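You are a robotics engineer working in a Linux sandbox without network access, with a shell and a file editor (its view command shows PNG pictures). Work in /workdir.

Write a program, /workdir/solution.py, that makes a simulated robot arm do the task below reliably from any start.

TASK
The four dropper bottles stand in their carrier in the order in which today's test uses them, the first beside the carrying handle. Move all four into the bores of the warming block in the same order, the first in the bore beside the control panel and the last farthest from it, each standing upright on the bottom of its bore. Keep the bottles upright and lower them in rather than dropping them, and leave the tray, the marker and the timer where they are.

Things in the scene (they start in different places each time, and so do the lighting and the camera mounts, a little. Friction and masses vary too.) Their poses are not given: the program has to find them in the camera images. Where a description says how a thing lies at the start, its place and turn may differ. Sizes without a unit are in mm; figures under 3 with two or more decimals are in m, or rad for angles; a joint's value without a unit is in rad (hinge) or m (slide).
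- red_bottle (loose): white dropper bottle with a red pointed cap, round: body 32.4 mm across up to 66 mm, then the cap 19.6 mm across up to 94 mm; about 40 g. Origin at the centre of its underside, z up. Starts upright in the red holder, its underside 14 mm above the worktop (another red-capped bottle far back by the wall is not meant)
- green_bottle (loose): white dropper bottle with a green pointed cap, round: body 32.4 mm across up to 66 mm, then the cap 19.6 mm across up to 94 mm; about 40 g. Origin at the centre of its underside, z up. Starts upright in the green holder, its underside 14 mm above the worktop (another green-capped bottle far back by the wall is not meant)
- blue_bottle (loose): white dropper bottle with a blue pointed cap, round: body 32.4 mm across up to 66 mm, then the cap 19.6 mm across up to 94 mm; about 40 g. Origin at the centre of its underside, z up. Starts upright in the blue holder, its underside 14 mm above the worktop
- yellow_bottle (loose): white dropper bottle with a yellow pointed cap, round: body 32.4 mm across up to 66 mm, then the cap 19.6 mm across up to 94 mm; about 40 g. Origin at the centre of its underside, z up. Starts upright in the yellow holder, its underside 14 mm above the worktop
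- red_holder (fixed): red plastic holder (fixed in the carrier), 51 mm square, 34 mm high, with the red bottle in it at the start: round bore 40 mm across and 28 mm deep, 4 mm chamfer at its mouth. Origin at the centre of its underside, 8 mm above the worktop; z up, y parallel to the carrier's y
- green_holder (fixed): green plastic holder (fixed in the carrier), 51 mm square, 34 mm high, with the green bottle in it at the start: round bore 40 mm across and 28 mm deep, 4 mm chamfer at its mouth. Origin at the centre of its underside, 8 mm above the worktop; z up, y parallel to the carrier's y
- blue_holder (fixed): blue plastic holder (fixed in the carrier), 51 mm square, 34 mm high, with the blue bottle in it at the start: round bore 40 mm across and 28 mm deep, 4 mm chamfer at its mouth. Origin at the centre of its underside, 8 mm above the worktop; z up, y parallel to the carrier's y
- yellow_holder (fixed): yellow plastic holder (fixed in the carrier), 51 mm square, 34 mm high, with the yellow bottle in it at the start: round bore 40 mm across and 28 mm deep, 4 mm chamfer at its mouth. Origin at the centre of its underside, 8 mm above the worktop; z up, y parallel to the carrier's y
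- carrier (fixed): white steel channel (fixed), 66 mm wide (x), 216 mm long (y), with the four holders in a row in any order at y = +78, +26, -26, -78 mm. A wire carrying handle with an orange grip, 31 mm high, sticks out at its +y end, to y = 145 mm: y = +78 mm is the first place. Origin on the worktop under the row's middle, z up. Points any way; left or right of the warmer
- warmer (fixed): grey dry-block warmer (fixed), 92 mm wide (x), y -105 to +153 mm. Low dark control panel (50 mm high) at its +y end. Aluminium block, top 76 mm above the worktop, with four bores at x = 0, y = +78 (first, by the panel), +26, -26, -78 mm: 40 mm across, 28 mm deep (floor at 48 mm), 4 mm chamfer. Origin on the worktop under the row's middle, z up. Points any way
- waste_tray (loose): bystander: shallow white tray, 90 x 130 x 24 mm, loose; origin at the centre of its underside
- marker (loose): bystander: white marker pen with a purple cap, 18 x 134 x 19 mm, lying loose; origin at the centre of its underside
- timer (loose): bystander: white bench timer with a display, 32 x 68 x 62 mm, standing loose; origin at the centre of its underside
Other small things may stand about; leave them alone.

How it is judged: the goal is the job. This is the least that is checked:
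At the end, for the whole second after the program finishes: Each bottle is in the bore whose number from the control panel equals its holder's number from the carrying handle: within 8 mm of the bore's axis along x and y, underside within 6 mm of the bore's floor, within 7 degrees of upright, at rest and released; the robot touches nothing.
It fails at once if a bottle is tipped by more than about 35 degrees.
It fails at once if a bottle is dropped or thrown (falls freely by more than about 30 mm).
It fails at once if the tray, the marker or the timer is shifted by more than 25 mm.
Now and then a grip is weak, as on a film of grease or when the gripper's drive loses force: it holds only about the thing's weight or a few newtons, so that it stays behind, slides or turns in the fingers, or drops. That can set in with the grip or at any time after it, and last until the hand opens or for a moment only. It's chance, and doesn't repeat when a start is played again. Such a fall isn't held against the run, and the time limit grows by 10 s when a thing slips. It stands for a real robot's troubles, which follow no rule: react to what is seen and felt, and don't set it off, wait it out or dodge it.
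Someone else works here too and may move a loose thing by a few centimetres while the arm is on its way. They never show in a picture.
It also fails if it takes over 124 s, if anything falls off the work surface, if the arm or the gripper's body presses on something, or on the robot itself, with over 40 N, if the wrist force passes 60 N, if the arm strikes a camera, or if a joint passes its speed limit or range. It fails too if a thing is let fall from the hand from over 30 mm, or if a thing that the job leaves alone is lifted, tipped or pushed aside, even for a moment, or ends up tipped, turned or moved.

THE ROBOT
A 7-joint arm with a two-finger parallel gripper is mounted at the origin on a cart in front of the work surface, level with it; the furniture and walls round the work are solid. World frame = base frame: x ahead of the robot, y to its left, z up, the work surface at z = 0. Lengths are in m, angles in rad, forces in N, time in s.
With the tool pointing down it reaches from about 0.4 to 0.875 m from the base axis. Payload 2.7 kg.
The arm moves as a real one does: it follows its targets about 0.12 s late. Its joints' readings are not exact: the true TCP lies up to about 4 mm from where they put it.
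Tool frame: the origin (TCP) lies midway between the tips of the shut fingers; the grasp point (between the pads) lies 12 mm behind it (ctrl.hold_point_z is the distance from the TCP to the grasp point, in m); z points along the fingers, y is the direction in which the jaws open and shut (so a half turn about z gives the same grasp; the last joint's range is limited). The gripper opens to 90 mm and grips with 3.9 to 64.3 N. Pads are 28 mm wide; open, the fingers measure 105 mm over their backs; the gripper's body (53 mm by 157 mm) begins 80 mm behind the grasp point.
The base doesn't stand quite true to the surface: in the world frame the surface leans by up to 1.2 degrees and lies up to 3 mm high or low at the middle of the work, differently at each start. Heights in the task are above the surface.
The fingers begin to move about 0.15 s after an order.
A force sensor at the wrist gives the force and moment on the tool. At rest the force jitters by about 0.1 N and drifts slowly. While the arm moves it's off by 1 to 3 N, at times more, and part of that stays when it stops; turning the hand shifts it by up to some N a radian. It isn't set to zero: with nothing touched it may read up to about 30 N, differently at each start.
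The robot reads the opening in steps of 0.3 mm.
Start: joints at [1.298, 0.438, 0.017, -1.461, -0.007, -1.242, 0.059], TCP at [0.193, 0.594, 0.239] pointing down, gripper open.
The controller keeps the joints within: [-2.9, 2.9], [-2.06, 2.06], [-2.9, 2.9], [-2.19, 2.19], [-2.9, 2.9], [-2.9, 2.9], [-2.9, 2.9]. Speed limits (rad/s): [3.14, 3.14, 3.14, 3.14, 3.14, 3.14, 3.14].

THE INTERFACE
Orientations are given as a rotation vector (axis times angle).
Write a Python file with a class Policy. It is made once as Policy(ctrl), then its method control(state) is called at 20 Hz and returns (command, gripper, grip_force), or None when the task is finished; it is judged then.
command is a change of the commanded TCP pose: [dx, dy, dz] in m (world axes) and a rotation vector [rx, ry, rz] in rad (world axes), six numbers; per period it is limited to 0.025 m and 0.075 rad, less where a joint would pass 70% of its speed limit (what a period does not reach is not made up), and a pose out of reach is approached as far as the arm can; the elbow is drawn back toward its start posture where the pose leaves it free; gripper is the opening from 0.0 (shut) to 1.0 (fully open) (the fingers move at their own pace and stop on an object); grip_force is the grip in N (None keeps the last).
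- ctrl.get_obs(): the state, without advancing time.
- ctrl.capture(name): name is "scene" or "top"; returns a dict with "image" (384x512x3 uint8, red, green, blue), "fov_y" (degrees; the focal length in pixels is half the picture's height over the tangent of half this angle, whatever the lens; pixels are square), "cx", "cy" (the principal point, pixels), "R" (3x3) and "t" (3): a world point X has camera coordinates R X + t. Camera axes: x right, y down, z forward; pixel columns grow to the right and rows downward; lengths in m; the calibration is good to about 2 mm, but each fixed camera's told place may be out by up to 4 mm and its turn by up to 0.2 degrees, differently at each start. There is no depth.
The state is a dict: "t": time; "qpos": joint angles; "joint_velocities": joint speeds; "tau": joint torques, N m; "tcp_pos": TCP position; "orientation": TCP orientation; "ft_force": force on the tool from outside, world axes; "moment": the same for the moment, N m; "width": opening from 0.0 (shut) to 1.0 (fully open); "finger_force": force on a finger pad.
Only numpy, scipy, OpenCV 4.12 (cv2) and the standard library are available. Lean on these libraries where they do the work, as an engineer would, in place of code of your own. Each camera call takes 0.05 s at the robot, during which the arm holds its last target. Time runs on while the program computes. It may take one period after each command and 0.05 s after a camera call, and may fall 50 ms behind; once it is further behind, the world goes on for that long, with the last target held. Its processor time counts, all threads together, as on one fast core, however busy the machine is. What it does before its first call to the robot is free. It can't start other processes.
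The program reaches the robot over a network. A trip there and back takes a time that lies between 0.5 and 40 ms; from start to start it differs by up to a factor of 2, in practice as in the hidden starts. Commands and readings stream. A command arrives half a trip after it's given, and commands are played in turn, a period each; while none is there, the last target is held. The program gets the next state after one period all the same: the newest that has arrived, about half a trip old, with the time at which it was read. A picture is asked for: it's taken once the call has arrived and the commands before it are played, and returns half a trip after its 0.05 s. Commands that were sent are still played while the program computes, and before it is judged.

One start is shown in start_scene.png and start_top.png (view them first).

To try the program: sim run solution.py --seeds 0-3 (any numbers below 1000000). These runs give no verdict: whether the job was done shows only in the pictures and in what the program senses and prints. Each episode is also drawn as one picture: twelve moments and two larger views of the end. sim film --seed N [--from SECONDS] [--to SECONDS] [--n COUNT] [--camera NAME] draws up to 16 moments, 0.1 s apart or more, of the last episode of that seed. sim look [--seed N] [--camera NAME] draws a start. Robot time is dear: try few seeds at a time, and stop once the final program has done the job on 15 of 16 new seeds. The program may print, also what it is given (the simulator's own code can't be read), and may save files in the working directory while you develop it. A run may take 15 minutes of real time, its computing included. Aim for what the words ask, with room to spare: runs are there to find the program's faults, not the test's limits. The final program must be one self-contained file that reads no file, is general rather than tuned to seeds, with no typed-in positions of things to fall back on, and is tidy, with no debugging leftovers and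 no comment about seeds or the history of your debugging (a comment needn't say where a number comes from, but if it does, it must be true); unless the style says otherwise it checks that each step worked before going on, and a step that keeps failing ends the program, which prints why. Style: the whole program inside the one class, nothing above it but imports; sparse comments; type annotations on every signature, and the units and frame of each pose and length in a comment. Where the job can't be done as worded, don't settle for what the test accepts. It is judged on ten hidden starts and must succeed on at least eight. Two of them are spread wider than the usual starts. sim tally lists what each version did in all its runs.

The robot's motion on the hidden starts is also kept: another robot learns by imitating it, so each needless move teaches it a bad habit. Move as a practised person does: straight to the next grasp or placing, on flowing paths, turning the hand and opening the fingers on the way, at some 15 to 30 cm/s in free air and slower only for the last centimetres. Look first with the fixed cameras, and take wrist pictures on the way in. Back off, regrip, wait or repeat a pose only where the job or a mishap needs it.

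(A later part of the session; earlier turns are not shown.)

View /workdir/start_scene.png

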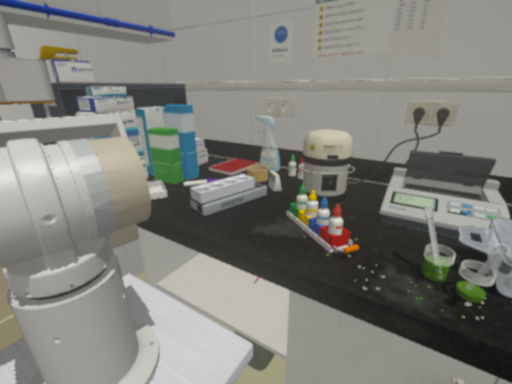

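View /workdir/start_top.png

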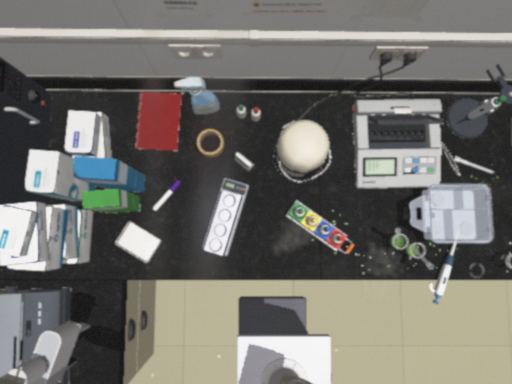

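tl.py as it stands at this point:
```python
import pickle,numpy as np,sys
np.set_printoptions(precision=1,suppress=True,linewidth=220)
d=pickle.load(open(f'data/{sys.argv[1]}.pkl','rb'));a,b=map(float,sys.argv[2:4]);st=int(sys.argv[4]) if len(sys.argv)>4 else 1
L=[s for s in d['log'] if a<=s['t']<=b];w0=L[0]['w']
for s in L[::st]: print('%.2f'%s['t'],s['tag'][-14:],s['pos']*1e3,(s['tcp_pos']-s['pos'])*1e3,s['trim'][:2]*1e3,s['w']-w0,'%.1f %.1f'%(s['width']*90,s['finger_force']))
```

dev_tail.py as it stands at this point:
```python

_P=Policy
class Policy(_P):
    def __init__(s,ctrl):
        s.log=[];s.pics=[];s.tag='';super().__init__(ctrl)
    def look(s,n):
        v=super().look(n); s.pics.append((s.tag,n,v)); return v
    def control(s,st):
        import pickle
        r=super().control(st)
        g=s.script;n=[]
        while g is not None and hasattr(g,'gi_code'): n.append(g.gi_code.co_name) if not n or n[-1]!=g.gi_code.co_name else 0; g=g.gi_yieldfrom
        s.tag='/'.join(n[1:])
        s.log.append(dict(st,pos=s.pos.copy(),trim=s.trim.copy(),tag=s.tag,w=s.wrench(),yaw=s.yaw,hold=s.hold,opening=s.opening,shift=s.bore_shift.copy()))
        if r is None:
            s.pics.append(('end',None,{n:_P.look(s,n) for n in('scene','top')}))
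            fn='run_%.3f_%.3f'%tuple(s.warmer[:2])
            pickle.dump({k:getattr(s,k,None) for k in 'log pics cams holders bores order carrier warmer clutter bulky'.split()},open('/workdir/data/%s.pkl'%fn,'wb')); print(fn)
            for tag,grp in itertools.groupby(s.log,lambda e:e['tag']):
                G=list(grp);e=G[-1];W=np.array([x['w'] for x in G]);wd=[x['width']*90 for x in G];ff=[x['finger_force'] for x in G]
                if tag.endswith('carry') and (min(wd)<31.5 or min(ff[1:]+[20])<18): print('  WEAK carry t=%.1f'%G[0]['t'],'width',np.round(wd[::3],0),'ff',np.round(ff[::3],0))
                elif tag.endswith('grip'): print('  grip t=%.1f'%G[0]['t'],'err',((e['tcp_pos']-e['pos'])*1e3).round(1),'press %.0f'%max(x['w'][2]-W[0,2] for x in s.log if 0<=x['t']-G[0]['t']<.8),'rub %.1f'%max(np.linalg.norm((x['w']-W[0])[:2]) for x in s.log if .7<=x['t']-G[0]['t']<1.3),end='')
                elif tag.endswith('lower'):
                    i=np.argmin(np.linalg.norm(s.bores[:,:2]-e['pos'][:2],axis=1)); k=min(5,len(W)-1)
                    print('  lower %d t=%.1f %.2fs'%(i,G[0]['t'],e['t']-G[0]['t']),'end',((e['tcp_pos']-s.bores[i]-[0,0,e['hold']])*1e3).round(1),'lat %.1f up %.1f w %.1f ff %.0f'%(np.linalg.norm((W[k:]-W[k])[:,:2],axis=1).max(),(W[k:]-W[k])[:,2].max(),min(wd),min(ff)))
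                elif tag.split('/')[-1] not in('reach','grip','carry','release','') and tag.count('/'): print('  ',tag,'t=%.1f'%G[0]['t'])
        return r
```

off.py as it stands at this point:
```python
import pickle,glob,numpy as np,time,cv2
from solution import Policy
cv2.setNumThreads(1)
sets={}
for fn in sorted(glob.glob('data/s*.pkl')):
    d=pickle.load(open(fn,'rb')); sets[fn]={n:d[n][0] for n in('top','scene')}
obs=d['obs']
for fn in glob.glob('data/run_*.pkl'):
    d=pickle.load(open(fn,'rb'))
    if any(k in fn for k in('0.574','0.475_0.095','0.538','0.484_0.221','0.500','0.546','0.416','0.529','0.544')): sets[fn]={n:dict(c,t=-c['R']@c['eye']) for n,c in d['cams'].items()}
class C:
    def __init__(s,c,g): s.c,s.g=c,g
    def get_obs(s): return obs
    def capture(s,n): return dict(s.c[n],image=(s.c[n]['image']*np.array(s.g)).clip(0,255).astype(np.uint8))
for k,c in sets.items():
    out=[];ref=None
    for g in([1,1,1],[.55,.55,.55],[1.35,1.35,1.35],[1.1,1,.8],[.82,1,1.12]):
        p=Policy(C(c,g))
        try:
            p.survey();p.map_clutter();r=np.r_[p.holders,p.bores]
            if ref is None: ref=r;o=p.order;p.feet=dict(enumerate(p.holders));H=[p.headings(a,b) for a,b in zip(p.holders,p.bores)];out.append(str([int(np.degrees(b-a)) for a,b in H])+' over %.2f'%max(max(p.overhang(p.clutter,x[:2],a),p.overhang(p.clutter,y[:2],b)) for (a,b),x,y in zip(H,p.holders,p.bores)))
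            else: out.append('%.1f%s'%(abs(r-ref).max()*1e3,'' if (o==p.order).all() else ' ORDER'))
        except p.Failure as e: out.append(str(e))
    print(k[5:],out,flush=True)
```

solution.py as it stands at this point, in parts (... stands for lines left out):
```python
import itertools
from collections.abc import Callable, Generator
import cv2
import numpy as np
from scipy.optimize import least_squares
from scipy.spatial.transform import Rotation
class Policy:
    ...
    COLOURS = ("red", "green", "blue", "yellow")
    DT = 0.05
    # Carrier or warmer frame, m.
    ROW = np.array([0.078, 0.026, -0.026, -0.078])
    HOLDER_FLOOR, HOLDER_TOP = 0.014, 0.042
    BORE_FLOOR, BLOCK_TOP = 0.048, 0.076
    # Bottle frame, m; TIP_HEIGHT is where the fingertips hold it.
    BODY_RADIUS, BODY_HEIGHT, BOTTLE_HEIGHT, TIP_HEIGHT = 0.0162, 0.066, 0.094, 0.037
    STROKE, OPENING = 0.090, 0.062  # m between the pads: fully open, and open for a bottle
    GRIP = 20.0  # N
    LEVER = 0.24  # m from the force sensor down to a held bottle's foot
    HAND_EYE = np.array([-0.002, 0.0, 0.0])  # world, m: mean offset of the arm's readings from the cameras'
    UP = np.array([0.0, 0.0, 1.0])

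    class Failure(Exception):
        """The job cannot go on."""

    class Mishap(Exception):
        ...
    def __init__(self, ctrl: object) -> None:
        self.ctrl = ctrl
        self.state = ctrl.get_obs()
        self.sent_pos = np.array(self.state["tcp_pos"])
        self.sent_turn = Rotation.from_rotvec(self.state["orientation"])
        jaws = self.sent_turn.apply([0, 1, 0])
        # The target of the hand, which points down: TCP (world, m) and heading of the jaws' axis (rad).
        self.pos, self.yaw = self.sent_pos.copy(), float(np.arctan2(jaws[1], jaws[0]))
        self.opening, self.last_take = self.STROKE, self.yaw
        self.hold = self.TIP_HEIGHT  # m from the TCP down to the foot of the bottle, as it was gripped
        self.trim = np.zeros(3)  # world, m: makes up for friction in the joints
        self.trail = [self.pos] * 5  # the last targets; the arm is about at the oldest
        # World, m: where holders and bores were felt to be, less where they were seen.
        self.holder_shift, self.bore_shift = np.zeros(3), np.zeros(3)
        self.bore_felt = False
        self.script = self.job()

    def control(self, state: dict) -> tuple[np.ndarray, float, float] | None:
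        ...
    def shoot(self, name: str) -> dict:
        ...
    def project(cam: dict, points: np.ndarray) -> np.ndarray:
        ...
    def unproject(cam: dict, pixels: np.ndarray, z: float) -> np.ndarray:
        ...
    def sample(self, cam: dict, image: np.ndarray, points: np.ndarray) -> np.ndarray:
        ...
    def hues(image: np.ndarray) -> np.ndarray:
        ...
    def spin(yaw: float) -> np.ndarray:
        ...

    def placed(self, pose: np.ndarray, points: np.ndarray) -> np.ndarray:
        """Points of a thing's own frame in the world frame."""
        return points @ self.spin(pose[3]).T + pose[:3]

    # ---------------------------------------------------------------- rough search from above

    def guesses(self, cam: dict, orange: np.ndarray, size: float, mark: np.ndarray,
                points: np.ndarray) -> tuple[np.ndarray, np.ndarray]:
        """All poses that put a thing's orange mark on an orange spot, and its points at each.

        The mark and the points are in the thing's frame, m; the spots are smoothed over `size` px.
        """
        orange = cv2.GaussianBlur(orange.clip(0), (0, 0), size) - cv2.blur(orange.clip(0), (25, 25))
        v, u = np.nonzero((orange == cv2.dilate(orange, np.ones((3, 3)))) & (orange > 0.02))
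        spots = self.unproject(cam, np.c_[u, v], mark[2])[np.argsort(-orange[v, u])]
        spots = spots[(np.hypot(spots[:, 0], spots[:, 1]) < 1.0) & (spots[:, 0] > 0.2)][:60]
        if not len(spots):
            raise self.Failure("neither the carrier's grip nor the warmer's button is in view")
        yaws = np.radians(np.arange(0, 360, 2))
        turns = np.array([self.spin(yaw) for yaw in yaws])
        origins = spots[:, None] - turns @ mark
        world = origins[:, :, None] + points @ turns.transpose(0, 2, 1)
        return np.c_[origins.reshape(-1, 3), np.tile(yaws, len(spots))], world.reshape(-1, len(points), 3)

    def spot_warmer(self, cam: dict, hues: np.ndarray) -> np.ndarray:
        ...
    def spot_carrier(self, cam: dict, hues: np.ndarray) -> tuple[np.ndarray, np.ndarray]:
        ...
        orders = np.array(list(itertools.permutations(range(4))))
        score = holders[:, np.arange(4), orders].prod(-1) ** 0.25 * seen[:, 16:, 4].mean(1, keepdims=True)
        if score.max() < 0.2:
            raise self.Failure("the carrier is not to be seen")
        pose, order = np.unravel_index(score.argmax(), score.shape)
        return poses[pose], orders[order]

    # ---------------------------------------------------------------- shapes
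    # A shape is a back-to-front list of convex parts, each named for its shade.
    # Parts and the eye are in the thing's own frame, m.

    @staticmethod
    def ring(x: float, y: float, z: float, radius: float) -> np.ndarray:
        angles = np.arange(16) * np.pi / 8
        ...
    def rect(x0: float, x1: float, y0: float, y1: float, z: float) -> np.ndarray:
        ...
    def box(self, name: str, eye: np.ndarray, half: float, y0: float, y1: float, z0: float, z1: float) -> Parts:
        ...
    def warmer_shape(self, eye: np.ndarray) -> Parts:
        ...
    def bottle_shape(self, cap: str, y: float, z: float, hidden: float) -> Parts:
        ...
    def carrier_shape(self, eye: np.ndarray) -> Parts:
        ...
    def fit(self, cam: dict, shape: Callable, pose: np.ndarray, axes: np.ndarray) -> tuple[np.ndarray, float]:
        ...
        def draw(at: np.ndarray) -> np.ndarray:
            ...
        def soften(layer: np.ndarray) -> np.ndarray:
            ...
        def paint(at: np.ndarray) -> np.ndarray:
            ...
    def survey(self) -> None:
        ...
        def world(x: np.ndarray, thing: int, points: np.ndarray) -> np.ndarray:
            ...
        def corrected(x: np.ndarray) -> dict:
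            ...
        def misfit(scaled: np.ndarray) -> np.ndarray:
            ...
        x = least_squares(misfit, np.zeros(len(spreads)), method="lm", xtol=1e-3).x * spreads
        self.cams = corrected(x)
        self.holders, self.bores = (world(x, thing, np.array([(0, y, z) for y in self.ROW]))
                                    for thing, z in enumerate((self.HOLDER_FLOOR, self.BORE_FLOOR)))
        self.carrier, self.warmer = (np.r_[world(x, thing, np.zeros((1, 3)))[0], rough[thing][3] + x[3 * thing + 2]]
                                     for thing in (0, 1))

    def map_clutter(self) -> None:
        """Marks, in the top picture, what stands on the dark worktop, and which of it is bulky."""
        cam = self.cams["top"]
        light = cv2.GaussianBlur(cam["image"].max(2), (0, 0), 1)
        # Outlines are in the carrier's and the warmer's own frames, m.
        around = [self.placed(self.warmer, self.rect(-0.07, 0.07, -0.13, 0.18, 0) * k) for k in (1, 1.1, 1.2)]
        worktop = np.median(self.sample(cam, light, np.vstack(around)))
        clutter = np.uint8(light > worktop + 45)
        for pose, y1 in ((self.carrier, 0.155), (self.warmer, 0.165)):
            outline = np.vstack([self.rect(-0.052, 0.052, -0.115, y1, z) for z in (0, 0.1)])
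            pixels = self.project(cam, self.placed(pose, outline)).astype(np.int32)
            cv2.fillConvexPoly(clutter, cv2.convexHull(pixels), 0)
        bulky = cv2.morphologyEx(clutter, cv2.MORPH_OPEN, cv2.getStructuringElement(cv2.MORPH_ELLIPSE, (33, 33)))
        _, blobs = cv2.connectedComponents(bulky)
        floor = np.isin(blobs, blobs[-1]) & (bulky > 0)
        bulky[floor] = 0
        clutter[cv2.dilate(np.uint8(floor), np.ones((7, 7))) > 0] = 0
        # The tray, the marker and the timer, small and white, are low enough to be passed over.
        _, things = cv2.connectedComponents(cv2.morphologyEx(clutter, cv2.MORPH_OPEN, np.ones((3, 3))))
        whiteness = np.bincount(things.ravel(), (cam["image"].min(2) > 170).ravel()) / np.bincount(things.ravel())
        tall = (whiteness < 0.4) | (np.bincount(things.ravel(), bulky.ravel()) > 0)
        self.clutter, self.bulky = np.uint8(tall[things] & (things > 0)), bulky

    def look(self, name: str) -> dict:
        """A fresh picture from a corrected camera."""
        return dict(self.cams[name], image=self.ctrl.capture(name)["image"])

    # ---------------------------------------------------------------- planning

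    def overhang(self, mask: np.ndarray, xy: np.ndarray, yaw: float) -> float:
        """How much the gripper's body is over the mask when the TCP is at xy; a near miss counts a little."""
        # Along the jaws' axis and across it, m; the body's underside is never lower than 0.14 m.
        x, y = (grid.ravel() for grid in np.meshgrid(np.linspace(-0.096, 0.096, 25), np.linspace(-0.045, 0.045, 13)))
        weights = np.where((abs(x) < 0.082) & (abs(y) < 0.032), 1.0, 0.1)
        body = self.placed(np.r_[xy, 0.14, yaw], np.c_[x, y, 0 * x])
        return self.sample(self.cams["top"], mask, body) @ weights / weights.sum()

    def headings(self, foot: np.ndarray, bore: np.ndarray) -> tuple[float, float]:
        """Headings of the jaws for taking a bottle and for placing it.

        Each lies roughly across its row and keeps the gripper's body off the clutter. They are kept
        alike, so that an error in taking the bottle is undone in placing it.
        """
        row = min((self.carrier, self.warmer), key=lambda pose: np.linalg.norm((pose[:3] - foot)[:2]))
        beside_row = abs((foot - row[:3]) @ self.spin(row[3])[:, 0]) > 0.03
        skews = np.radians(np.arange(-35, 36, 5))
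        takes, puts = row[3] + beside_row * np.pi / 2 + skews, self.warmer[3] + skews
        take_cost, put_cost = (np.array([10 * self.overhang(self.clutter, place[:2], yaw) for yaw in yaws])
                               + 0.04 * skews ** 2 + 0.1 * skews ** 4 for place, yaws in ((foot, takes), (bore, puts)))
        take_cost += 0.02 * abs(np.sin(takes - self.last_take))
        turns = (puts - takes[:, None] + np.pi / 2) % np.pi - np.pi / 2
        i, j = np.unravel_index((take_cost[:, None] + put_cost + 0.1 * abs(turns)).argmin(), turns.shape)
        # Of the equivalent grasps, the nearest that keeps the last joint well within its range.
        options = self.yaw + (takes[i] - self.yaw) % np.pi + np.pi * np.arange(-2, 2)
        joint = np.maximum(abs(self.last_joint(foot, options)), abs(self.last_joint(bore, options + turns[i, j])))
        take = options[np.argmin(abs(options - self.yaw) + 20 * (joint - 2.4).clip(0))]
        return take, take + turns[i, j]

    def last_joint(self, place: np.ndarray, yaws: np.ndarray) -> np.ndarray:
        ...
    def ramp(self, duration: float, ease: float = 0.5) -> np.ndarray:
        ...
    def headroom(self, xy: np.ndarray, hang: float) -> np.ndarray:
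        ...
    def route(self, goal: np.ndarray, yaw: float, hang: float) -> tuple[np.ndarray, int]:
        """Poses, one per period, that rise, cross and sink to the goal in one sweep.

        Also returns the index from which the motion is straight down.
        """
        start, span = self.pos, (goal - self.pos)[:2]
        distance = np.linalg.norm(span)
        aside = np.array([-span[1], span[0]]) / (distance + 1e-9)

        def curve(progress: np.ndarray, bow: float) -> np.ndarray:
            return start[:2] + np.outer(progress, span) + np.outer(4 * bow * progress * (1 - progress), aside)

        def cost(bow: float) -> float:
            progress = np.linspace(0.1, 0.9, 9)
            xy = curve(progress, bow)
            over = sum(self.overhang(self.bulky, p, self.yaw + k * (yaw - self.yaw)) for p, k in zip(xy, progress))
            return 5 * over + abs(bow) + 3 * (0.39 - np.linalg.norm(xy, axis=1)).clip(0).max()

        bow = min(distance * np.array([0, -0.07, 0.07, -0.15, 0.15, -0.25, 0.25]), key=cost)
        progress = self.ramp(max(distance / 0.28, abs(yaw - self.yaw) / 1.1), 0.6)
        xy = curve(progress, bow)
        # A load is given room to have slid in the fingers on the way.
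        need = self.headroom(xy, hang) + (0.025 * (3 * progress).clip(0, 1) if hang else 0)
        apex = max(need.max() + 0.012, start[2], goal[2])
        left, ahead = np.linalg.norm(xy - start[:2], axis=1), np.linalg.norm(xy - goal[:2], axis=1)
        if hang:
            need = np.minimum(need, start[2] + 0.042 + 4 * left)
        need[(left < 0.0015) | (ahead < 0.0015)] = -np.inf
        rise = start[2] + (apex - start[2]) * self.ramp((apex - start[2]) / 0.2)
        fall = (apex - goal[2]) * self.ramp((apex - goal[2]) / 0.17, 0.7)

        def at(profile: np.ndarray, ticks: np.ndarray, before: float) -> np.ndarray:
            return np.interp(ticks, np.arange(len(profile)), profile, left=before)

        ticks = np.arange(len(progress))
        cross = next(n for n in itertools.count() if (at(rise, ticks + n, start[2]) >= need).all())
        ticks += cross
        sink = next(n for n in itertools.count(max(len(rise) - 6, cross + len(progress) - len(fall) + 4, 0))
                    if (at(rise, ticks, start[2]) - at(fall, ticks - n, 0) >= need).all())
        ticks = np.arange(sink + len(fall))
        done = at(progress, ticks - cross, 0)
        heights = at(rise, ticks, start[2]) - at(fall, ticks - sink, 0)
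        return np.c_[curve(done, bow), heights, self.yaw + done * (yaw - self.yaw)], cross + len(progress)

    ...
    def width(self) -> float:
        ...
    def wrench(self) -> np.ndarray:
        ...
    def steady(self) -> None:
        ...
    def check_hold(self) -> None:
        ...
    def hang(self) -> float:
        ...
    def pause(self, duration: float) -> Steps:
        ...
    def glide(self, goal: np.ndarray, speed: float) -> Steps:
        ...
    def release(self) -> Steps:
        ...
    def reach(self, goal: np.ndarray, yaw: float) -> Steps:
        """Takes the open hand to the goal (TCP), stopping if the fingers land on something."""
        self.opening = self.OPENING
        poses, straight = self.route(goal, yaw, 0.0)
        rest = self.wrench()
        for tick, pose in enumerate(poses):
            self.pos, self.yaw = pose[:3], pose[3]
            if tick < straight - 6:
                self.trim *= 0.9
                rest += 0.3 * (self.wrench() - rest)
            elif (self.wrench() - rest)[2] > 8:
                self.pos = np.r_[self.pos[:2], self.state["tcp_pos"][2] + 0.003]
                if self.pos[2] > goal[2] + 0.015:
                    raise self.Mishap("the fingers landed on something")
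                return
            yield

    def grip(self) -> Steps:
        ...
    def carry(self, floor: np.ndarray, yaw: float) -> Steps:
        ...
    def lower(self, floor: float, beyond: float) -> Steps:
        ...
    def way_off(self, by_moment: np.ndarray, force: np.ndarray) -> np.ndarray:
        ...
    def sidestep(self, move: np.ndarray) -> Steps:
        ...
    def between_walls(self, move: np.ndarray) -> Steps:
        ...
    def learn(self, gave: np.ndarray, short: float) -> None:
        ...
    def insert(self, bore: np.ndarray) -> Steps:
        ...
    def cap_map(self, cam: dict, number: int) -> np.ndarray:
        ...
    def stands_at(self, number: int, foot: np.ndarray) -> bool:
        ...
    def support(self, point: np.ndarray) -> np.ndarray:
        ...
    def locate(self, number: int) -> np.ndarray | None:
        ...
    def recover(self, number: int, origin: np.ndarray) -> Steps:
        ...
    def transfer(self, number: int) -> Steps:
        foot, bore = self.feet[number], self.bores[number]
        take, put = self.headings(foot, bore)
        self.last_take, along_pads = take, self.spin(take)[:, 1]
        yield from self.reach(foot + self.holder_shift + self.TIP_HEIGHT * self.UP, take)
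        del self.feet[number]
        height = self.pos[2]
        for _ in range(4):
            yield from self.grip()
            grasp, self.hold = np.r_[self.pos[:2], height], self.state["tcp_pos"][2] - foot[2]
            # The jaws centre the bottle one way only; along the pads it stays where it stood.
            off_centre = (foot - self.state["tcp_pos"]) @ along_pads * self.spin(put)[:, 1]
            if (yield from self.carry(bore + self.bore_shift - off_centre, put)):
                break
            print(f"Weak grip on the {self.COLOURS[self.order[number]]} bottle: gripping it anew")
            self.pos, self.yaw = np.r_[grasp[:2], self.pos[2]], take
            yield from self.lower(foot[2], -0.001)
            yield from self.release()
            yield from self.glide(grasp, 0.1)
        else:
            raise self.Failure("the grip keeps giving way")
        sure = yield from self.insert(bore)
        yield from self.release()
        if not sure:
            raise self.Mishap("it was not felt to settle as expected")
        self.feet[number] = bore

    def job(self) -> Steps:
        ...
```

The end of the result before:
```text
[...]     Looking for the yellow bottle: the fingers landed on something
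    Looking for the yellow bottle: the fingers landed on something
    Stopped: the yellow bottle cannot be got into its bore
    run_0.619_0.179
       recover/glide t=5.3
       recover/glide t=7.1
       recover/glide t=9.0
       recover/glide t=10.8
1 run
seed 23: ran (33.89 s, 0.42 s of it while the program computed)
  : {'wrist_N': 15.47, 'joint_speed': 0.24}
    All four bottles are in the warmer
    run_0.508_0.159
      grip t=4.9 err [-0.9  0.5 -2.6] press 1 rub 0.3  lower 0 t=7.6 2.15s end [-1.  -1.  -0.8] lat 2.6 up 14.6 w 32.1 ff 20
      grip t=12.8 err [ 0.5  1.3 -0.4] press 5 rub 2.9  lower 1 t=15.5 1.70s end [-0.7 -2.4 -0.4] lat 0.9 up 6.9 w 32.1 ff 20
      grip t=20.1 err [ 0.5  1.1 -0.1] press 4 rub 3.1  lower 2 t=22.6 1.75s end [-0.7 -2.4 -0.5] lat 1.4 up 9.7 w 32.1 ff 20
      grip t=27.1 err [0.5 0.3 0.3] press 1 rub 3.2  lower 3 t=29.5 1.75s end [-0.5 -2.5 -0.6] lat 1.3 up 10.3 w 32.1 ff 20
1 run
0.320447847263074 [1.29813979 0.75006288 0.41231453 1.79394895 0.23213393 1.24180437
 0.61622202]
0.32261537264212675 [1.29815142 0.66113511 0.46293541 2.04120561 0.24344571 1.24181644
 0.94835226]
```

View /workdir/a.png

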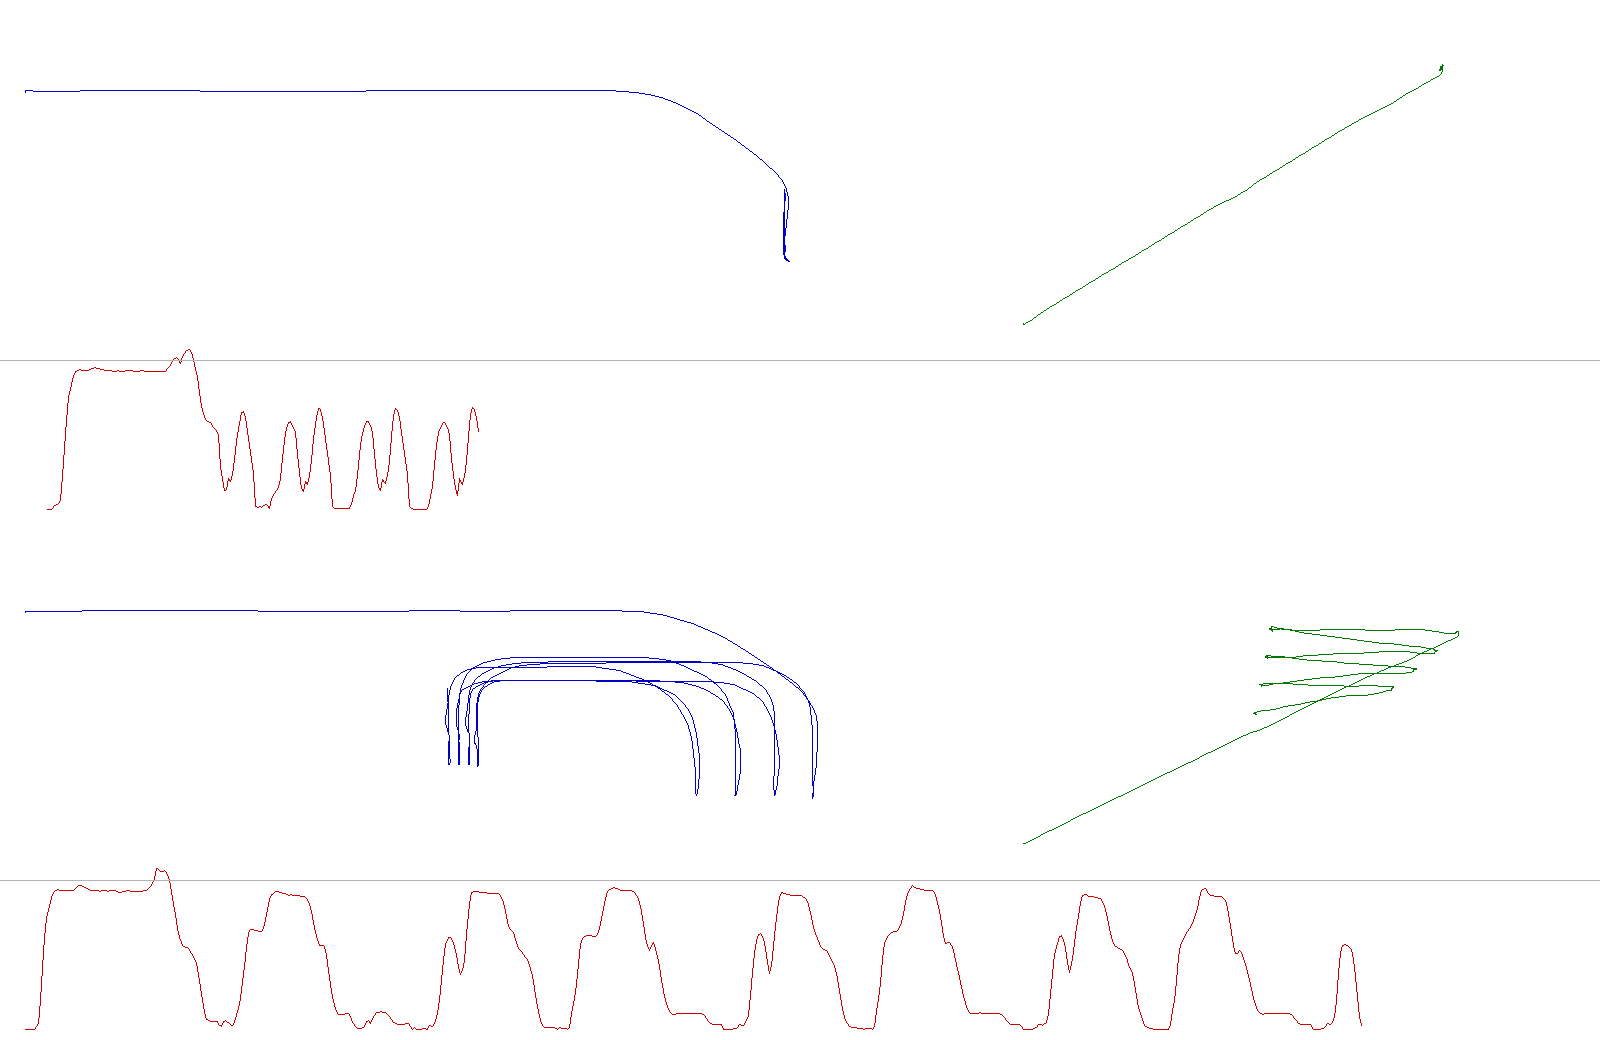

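```bash
cd /workdir; python3 tl.py run_0.619_0.179 4.6 5.4; python3 - <<'E'
import pickle,numpy as np,cv2
from solution import Policy as P
p=P.__new__(P);d=pickle.load(open('data/run_0.619_0.179.pkl','rb'));s=[x for x in d['log'] if x['t']>5.2][0];print(s['tcp_pos'],np.degrees([s['yaw'],d['carrier'][3]]))
cam=d['cams']['top'];im=cam['image'][...,::-1].copy();m=im.copy();m[d['clutter']>0]=(0,0,255)
o=[]
for a in(im,m):
    a=cv2.resize(a,None,fx=6,fy=6,interpolation=cv2.INTER_CUBIC)
    q=p.project(cam,p.placed(np.r_[s['tcp_pos'][:2],0,s['yaw']],p.rect(-.0785,.0785,-.0265,.0265,.16)));cv2.polylines(a,[(q*6+3).astype(np.int32)],True,(255,0,255));o.append(a[110*6:230*6,255*6:385*6])
sc=cv2.resize(d['pics'][0][2]['image'][100:230,250:420,::-1],None,fx=6,fy=6,interpolation=cv2.INTER_CUBIC);s2=np.zeros((780,1560,3),np.uint8);s2[:,:1020]=sc
cv2.imwrite('a.png',np.vstack([np.hstack(o),s2]))
E
```

View /workdir/a.png

```text
4.64 transfer/reach [ 656.5 -162.6  127.5] [-20.3  16.2  38.5] [0. 0.] [0. 0. 0.] 62.0 0.0
4.69 transfer/reach [ 657.4 -164.2  119. ] [-16.1   9.   38.5] [0. 0.] [ 0.   0.  -0.9] 62.0 0.0
4.74 transfer/reach [ 657.8 -164.8  110.5] [-12.4   2.7  38.5] [0. 0.] [-0.1 -0.  -0.5] 62.0 0.0
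4.79 transfer/reach [ 657.9 -164.9  102.1] [-9.1 -1.8 38.3] [0. 0.] [-0.1 -0.1 -0.8] 62.0 0.0
4.84 transfer/reach [ 657.9 -164.9   93.7] [-6.1 -3.6 37.7] [0. 0.] [-0.4  0.1  1.1] 62.0 0.0
4.89 transfer/reach [ 657.9 -164.9   85.5] [-2.3 -3.5 37.6] [0. 0.] [-0.2  0.2 -0.6] 62.0 0.0
4.94 transfer/reach [ 657.9 -164.9   77.8] [ 1.2 -2.5 37.3] [0. 0.] [0.1 0.3 0.6] 62.0 0.0
4.99 transfer/reach [ 657.9 -164.9   70.8] [ 2.7 -1.1 35.7] [0. 0.] [-0.   0.4 -0.8] 62.0 0.0
5.04 transfer/reach [ 657.9 -164.9   64.8] [ 3.1 -0.1 33.1] [0. 0.] [-0.2  0.5 -0.8] 62.0 0.0
5.09 transfer/reach [ 657.9 -164.9   60. ] [ 2.8 -0.  29.7] [0. 0.] [-0.1  0.3 -1.4] 62.0 0.0
5.14 transfer/reach [ 657.9 -164.9   56.3] [ 2.4 -0.1 25.3] [0. 0.] [-0.2  0.4 -1.2] 62.0 0.0
5.19 transfer/reach [ 657.9 -164.9   53.9] [ 1.8  0.1 20.2] [0. 0.] [-0.1  0.3 -2.2] 62.0 0.0
5.24 ecover/release [ 657.9 -164.9   73.5] [ 3.1 -0.6 -3.5] [0. 0.] [ 4.9  9.5 43.7] 62.0 0.0
5.29 recover/glide [ 657.9 -164.9   74.2] [ 5.6 -2.3 -5.1] [0. 0.] [ 3.7  7.  31.8] 62.0 0.0
5.34 recover/glide [ 657.9 -164.9   76.9] [ 6.9 -3.6 -8.4] [0. 0.] [ 6.3  4.3 28.9] 62.0 0.0
5.39 recover/glide [ 657.9 -164.9   82.3] [  5.4  -4.8 -13.9] [0. 0.] [ 0.5 -0.6 -0.2] 62.0 0.0
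[ 0.66097668 -0.16557016  0.07003669] [-136.50472658  233.49527342]
```

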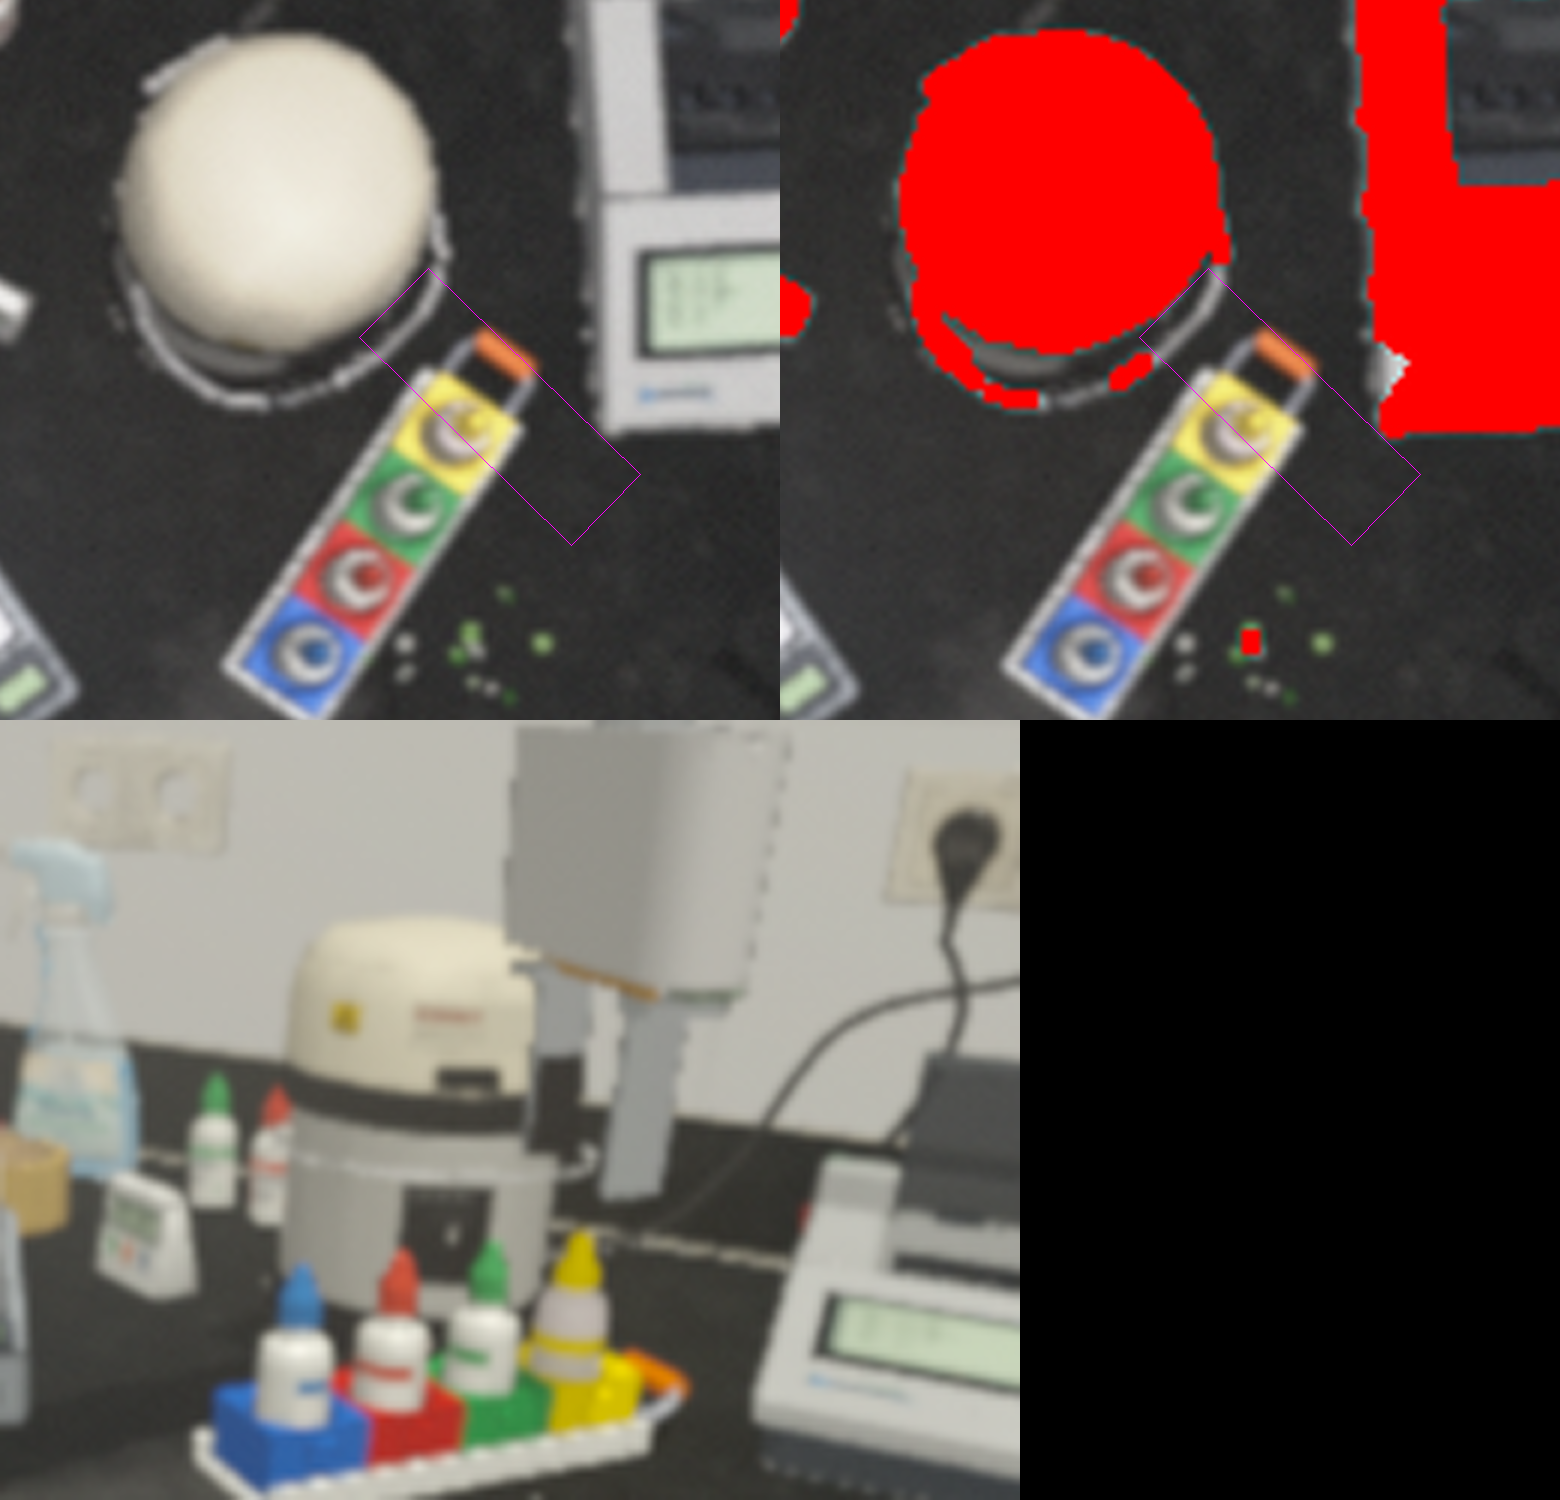

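```bash
cd /workdir; python3 - <<'E'
s=open('solution.py').read()
def rep(a,b):
    global s
    assert s.count(a)==1,a
    s=s.replace(a,b)
def block(a,b,new):
    global s
    i=s.index(a);j=s.index(b,i) if b else len(s);s=s[:i]+new+s[j:]
block("    def guesses(","    # ---------------------------------------------------------------- shapes",'''    def search(self, cam: dict, orange: np.ndarray, mark: np.ndarray, points: np.ndarray,
               rate: Callable) -> tuple[np.ndarray, float]:
        """The pose, with a thing's orange mark near an orange spot, at which its points rate best.

        The mark and the points are in the thing's own frame, m. Also returns the rating.
        """
        orange = cv2.GaussianBlur(orange, (0, 0), 0.7) - cv2.blur(orange, (15, 15))
        v, u = np.nonzero((orange == cv2.dilate(orange, np.ones((3, 3)))) & (orange > 0.02))
        spots = self.unproject(cam, np.c_[u, v], mark[2])[np.argsort(-orange[v, u])]
        spots = spots[(np.hypot(spots[:, 0], spots[:, 1]) < 1.0) & (spots[:, 0] > 0.2)][:60]
        if not len(spots):
            raise self.Failure("neither the carrier's grip nor the warmer's button is in view")
        yaws = np.radians(np.arange(0, 360, 3))
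        for _ in range(2):
            turns = np.array([self.spin(yaw) for yaw in yaws])
            origins = spots[:, None] - turns @ mark
            ratings = rate(origins[:, :, None] + points @ turns.transpose(0, 2, 1))
            i, j = np.unravel_index(ratings.argmax(), ratings.shape)
            pose = np.r_[origins[i, j], yaws[j]]
            steps = np.linspace(-0.016, 0.016, 17)
            spots = spots[i] + np.array([(dx, dy, 0) for dx in steps for dy in steps])
            yaws = yaws[j] + np.radians(np.arange(-9, 10))
        return pose, ratings.max()

    def spot_warmer(self, cam: dict, hues: np.ndarray) -> np.ndarray:
        # Warmer frame x, y, z (m) and the brightness to be expected there.
        pattern = [(side * x, y, z, shade) for y in np.arange(-0.09, 0.1, 0.026) for side in (-1, 1)
                   for x, z, shade in ((0.026, 0.076, 1), (0.058, 0.04, 0))]
        pattern += [(x, y, z, shade) for x in (-0.025, 0, 0.025)
                    for y, z, shade in ((-0.118, 0.06, 0), (-0.1, 0.076, 1), (0.1, 0.076, 1), (0.165, 0.03, 0))]
        pattern += 3 * [(-0.017, 0.132, 0.044, 0.8), (0.007, 0.122, 0.044, 0.3), (0.007, 0.14, 0.044, 0.3)]
        pattern = np.array(pattern)
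        shades = pattern[:, 3] - pattern[:, 3].mean()
        green = cam["image"][..., 1].astype(np.float32)

        def rate(points: np.ndarray) -> np.ndarray:
            seen = self.sample(cam, green, points)
            seen -= seen.mean(-1, keepdims=True)
            return seen @ shades / np.linalg.norm(shades) / (np.linalg.norm(seen, axis=-1) + 30)

        pose, rating = self.search(cam, hues[..., 4], np.array([0.033, 0.132, 0.05]), pattern[:, :3], rate)
        if rating < 0.7:
            raise self.Failure("the warmer is not to be seen")
        return pose

    def spot_carrier(self, cam: dict, hues: np.ndarray) -> tuple[np.ndarray, np.ndarray]:
        """The carrier's pose and the colours of its holders, counted from the handle."""
        # The holders' corners and the grip, carrier frame, m.
        marks = np.array([(x, y + dy, self.HOLDER_TOP) for y in self.ROW for x in (-0.02, 0.02) for dy in (-0.02, 0.02)]
                         + [(x, 0.138, 0.026) for x in (0, -0.014, 0.014)])
        orders = np.array(list(itertools.permutations(range(4))))
        strength = np.tanh(3 * hues.clip(0))

        def rate_orders(points: np.ndarray) -> np.ndarray:
            seen = self.sample(cam, strength, points)
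            holders = seen[..., :16, :4].reshape(*seen.shape[:-2], 4, 4, 4).mean(-2)
            grip = seen[..., 16:, 4].mean(-1, keepdims=True)
            return (holders[..., np.arange(4), orders].prod(-1) * grip) ** 0.2

        pose, rating = self.search(cam, hues[..., 4], marks[16], marks, lambda points: rate_orders(points).max(-1))
        if rating < 0.3:
            raise self.Failure("the carrier is not to be seen")
        return pose, orders[rate_orders(self.placed(pose, marks)).argmax()]

''')
block("    def map_clutter(","    def look(",'''    def map_clutter(self) -> None:
        """Maps, over the top picture, the distance (m) to the bulky and to the small things on the dark worktop."""
        cam = self.cams["top"]
        light = cv2.GaussianBlur(cam["image"].max(2), (0, 0), 0.7)
        # Outlines are in the carrier's and the warmer's own frames, m.
        around = [self.placed(self.warmer, self.rect(-0.07, 0.07, -0.13, 0.18, 0) * k) for k in (1, 1.1, 1.2)]
        clutter = np.uint8(light > np.median(self.sample(cam, light, np.vstack(around))) + 40)
        for pose, half, y1, top in ((self.carrier, 0.04, 0.152, 0.06), (self.warmer, 0.052, 0.16, 0.076)):
            outline = np.vstack([self.rect(-half, half, -0.114, y1, z) for z in (0, top)])
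            pixels = self.project(cam, self.placed(pose, outline)).round().astype(np.int32)
            cv2.fillConvexPoly(clutter, cv2.convexHull(pixels), 0)

        def disc(pixels: int) -> np.ndarray:
            return cv2.getStructuringElement(cv2.MORPH_ELLIPSE, (pixels, pixels))

        _, cores = cv2.connectedComponents(cv2.morphologyEx(clutter, cv2.MORPH_OPEN, disc(33)))
        floor = np.isin(cores, cores[-1]) & (cores > 0)
        clutter[cv2.dilate(np.uint8(floor), disc(7)) > 0] = 0
        # A bulky thing takes in its rims and handles, and the dark parts between them.
        near = cv2.dilate(np.uint8((cores > 0) & ~floor), disc(25))
        bulky = cv2.morphologyEx(clutter * near, cv2.MORPH_CLOSE, disc(13))
        # The tray, the marker and the timer, all white, are low enough to be passed over; so are crumbs.
        _, things = cv2.connectedComponents(cv2.morphologyEx(clutter, cv2.MORPH_OPEN, disc(3)))
        areas = np.bincount(things.ravel())
        white = np.bincount(things.ravel(), (cam["image"].min(2) > 170).ravel()) > 0.4 * areas
        attached = np.bincount(things.ravel(), bulky.ravel()) > 0
        small = np.uint8((((areas > 40) & ~white) | attached)[things] & (things > 0))
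        pixel = (cam["eye"][2] - self.BODY_LEVEL) / cam["f"]
        self.to_bulky, self.to_small = (pixel * (cv2.distanceTransform(1 - mask, cv2.DIST_L2, 5)
                                                 - cv2.distanceTransform(mask, cv2.DIST_L2, 5))
                                        for mask in (bulky, small))

''')
rep("    GRIP = 20.0  # N\n","    BODY_LEVEL = 0.14  # m, the lowest that the gripper's body gets over the worktop\n    GRIP = 20.0  # N\n")
block("    def overhang(","    def headings(",'''    def clearance(self, distances: np.ndarray, xy: np.ndarray, yaw: float) -> float:
        """The gap (m) between the gripper's body and the mapped things when the TCP is at xy."""
        # Along the jaws' axis and across it, m.
        body = np.array([(x, y, 0) for x in np.linspace(-0.0785, 0.0785, 15) for y in (-0.0265, 0, 0.0265)])
        return self.sample(self.cams["top"], distances, self.placed(np.r_[xy, self.BODY_LEVEL, yaw], body)).min()

    def crowding(self, xy: np.ndarray, yaw: float) -> float:
        return (20 * max(0.012 - self.clearance(self.to_bulky, xy, yaw), 0)
                + 5 * max(0.008 - self.clearance(self.to_small, xy, yaw), 0))

''')
rep("10 * self.overhang(self.clutter, place[:2], yaw)","self.crowding(place[:2], yaw)")
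rep("        turns = (puts","        for blocked in self.blocked_takes:\n            take_cost += abs(np.sin(takes - blocked)) < 0.3\n        turns = (puts")
rep("        self.opening, self.last_take = self.STROKE, self.yaw\n","        self.opening = self.STROKE\n        self.last_take, self.blocked_takes = self.yaw, []  # headings, rad\n")
rep('''                    raise self.Mishap("the fingers landed on something")''','''                    self.blocked_takes.append(yaw)
                    raise self.Mishap("the hand landed on something")''')
rep("stopping if the fingers land on something","stopping if it lands on something")
rep("        self.feet[number] = bore\n","        self.feet[number], self.blocked_takes = bore, []\n")
rep('''            over = sum(self.overhang(self.bulky, p, self.yaw + k * (yaw - self.yaw)) for p, k in zip(xy, progress))
            return 5 * over + abs(bow)''','''            gaps = [self.clearance(self.to_bulky, p, self.yaw + k * (yaw - self.yaw)) for p, k in zip(xy, progress)]
            return 2 * (0.01 - np.array(gaps)).clip(0).sum() + abs(bow)''')
rep('''        fall = (apex - goal[2]) * self.ramp((apex - goal[2]) / 0.17, 0.7)
''','''        tight = self.clearance(self.to_bulky, goal[:2], yaw) < -0.004
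        fall = (apex - goal[2]) * self.ramp((apex - goal[2]) / (0.06 if tight else 0.17), 0.7)
''')
open('solution.py','w').write(s)
E
sed -i "s/clutter bulky/to_bulky to_small/" dev_tail.py
sed -i "s/' over %.2f'%max(max(p.overhang(p.clutter,x\[:2\],a),p.overhang(p.clutter,y\[:2\],b))/' gap %.3f'%min(min(p.clearance(p.to_bulky,x[:2],a),p.clearance(p.to_bulky,y[:2],b))/; s/'0.544'/'0.544','0.508'/" off.py
sed -n '1,/^for k,c in/p' off.py | head -n -1 > off2.py; cat >> off2.py <<'E'
ims=[]
for k,c in sets.items():
    if any(x in k for x in('s0.','s10','s11','s13','s2.','0.574','0.546','0.544','s8')):
        p=Policy(C(c,[1,1,1]));t=time.time();p.survey();p.map_clutter();print(k,round(time.time()-t,2),end=' ');cam=p.cams['top'];im=cam['image'][...,::-1].copy();im[p.to_small<0,1]=0;im[p.to_bulky<0,2]=255;im=cv2.resize(im,None,fx=2,fy=2)
        for a,b in zip(p.holders,p.bores):
            for x,yaw in zip((a,b),p.headings(a,b)):
                Q=p.placed(np.r_[x[:2],0,yaw],p.rect(-.0785,.0785,-.0265,.0265,.14));q=p.project(cam,Q);cv2.polylines(im,[(q*2).astype(np.int32)],True,(255,255,0))
                l=np.abs((np.array([.77,-.045,0])-x)@p.spin(yaw))[:2]-[.0785,.0265];print(round(np.linalg.norm(l.clip(0))*1e3),end=' ')
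        print();ims.append(im[240:600,280:860])
l=np.abs((np.array([.77,-.045,0])-[.6595,-.165,0])@p.spin(np.radians(-136.5)))[:2]-[.0785,.0265];print('hit at',np.linalg.norm(l.clip(0)))
cv2.imwrite('a.png',np.vstack([np.hstack(ims[i:i+3]) for i in(0,3,6)]))
E
OPENBLAS_NUM_THREADS=1 python3 off.py;OPENBLAS_NUM_THREADS=1 python3 off2.py
```

View /workdir/a.png

```text
s0.pkl ['[-43, 16, 16, 26] gap 0.013', '0.3', '0.9', '0.2', '0.1']
s1.pkl ['[1, 1, 1, 1] gap 0.072', '0.3', '0.3', '0.1', '0.3']
s10.pkl ['[49, 9, 9, 9] gap -0.018', '0.5', '0.7', '0.4', '0.2']
s11.pkl ['[1, 1, 1, 1] gap 0.007', '1.2', '0.6', '0.1', '0.3']
s12.pkl ['[-2, -2, -2, -2] gap 0.085', '0.3', '1.0', '0.1', '0.2']
s13.pkl ['[27, 27, -27, 22] gap 0.138', '0.1', '0.4', '0.1', '0.1']
s2.pkl ['[-8, 1, 1, 1] gap 0.003', '0.6', '0.6', '0.1', '0.3']
s3.pkl ['[-1, -1, -1, -1] gap 0.030', '0.5', '1.4', '0.3', '0.2']
s4.pkl ['[-1, -1, -1, -1] gap 0.099', '0.1', '0.7', '0.2', '0.1']
s5.pkl ['[-26, -26, -26, -26] gap 0.034', '0.5', '1.4', '0.1', '0.5']
s6.pkl ['[-1, -1, -1, -1] gap 0.071', '0.3', '1.0', '0.1', '0.2']
s7.pkl ['[-1, -1, -1, -1] gap 0.033', '1.1', '0.9', '0.1', '0.2']
s8.pkl ['[0, 0, 0, 0] gap 0.022', '0.2', '1.0', '0.1', '0.1']
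s9.pkl ['[0, 0, 0, 0] gap 0.045', '0.2', '0.8', '0.2', '0.2']
run_0.574_-0.154.pkl ['[-1, -1, -6, -51] gap -0.007', '0.3', '0.8', '0.1', '0.4']
run_0.544_-0.092.pkl ['[6, 6, 6, 6] gap 0.026', '0.1', '0.9', '0.1', '0.2']
run_0.500_-0.081.pkl ['[-2, -2, -2, -2] gap 0.070', '0.6', '1.1', '0.2', '0.3']
run_0.546_-0.217.pkl ['[1, 1, 1, 1] gap 0.006', '0.5', '0.8', '0.1', '0.1']
run_0.475_0.095.pkl ['[-11, -11, -11, -61] gap 0.044', '0.2', '0.2', '0.1', '0.1']
run_0.484_0.221.pkl ['[27, 27, 27, 27] gap 0.047', '0.1', '0.4', '0.2', '0.2']
run_0.538_-0.127.pkl ['[2, 2, 2, 2] gap 0.021', '0.6', '0.8', '0.2', '0.3']
run_0.416_-0.151.pkl ['[1, 1, 1, 1] gap 0.092', '0.6', '0.6', '0.1', '0.2']
run_0.508_0.159.pkl ['[2, 2, 2, 2] gap 0.046', '0.8', '0.6', '0.1', '0.4']
run_0.529_0.212.pkl ['[-1, -1, -1, -1] gap 0.086', '0.2', '0.9', '0.1', '0.3']
data/s0.pkl 0.84 299 292 222 295 195 255 171 212 
data/s10.pkl 1.05 86 213 120 194 161 188 206 196 
data/s11.pkl 0.58 182 213 154 252 140 302 132 352 
data/s13.pkl 1.02 394 272 419 257 471 256 475 257 
data/s2.pkl 1.23 251 155 237 200 233 252 240 303 
data/s8.pkl 0.83 375 280 326 281 278 292 213 321 
data/run_0.574_-0.154.pkl 0.68 204 261 188 214 186 154 196 95 
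data/run_0.544_-0.092.pkl 0.82 442 270 393 225 344 180 296 135 
data/run_0.546_-0.217.pkl 0.81 342 184 394 193 434 220 501 246 
hit at 0.0842564170801083
```

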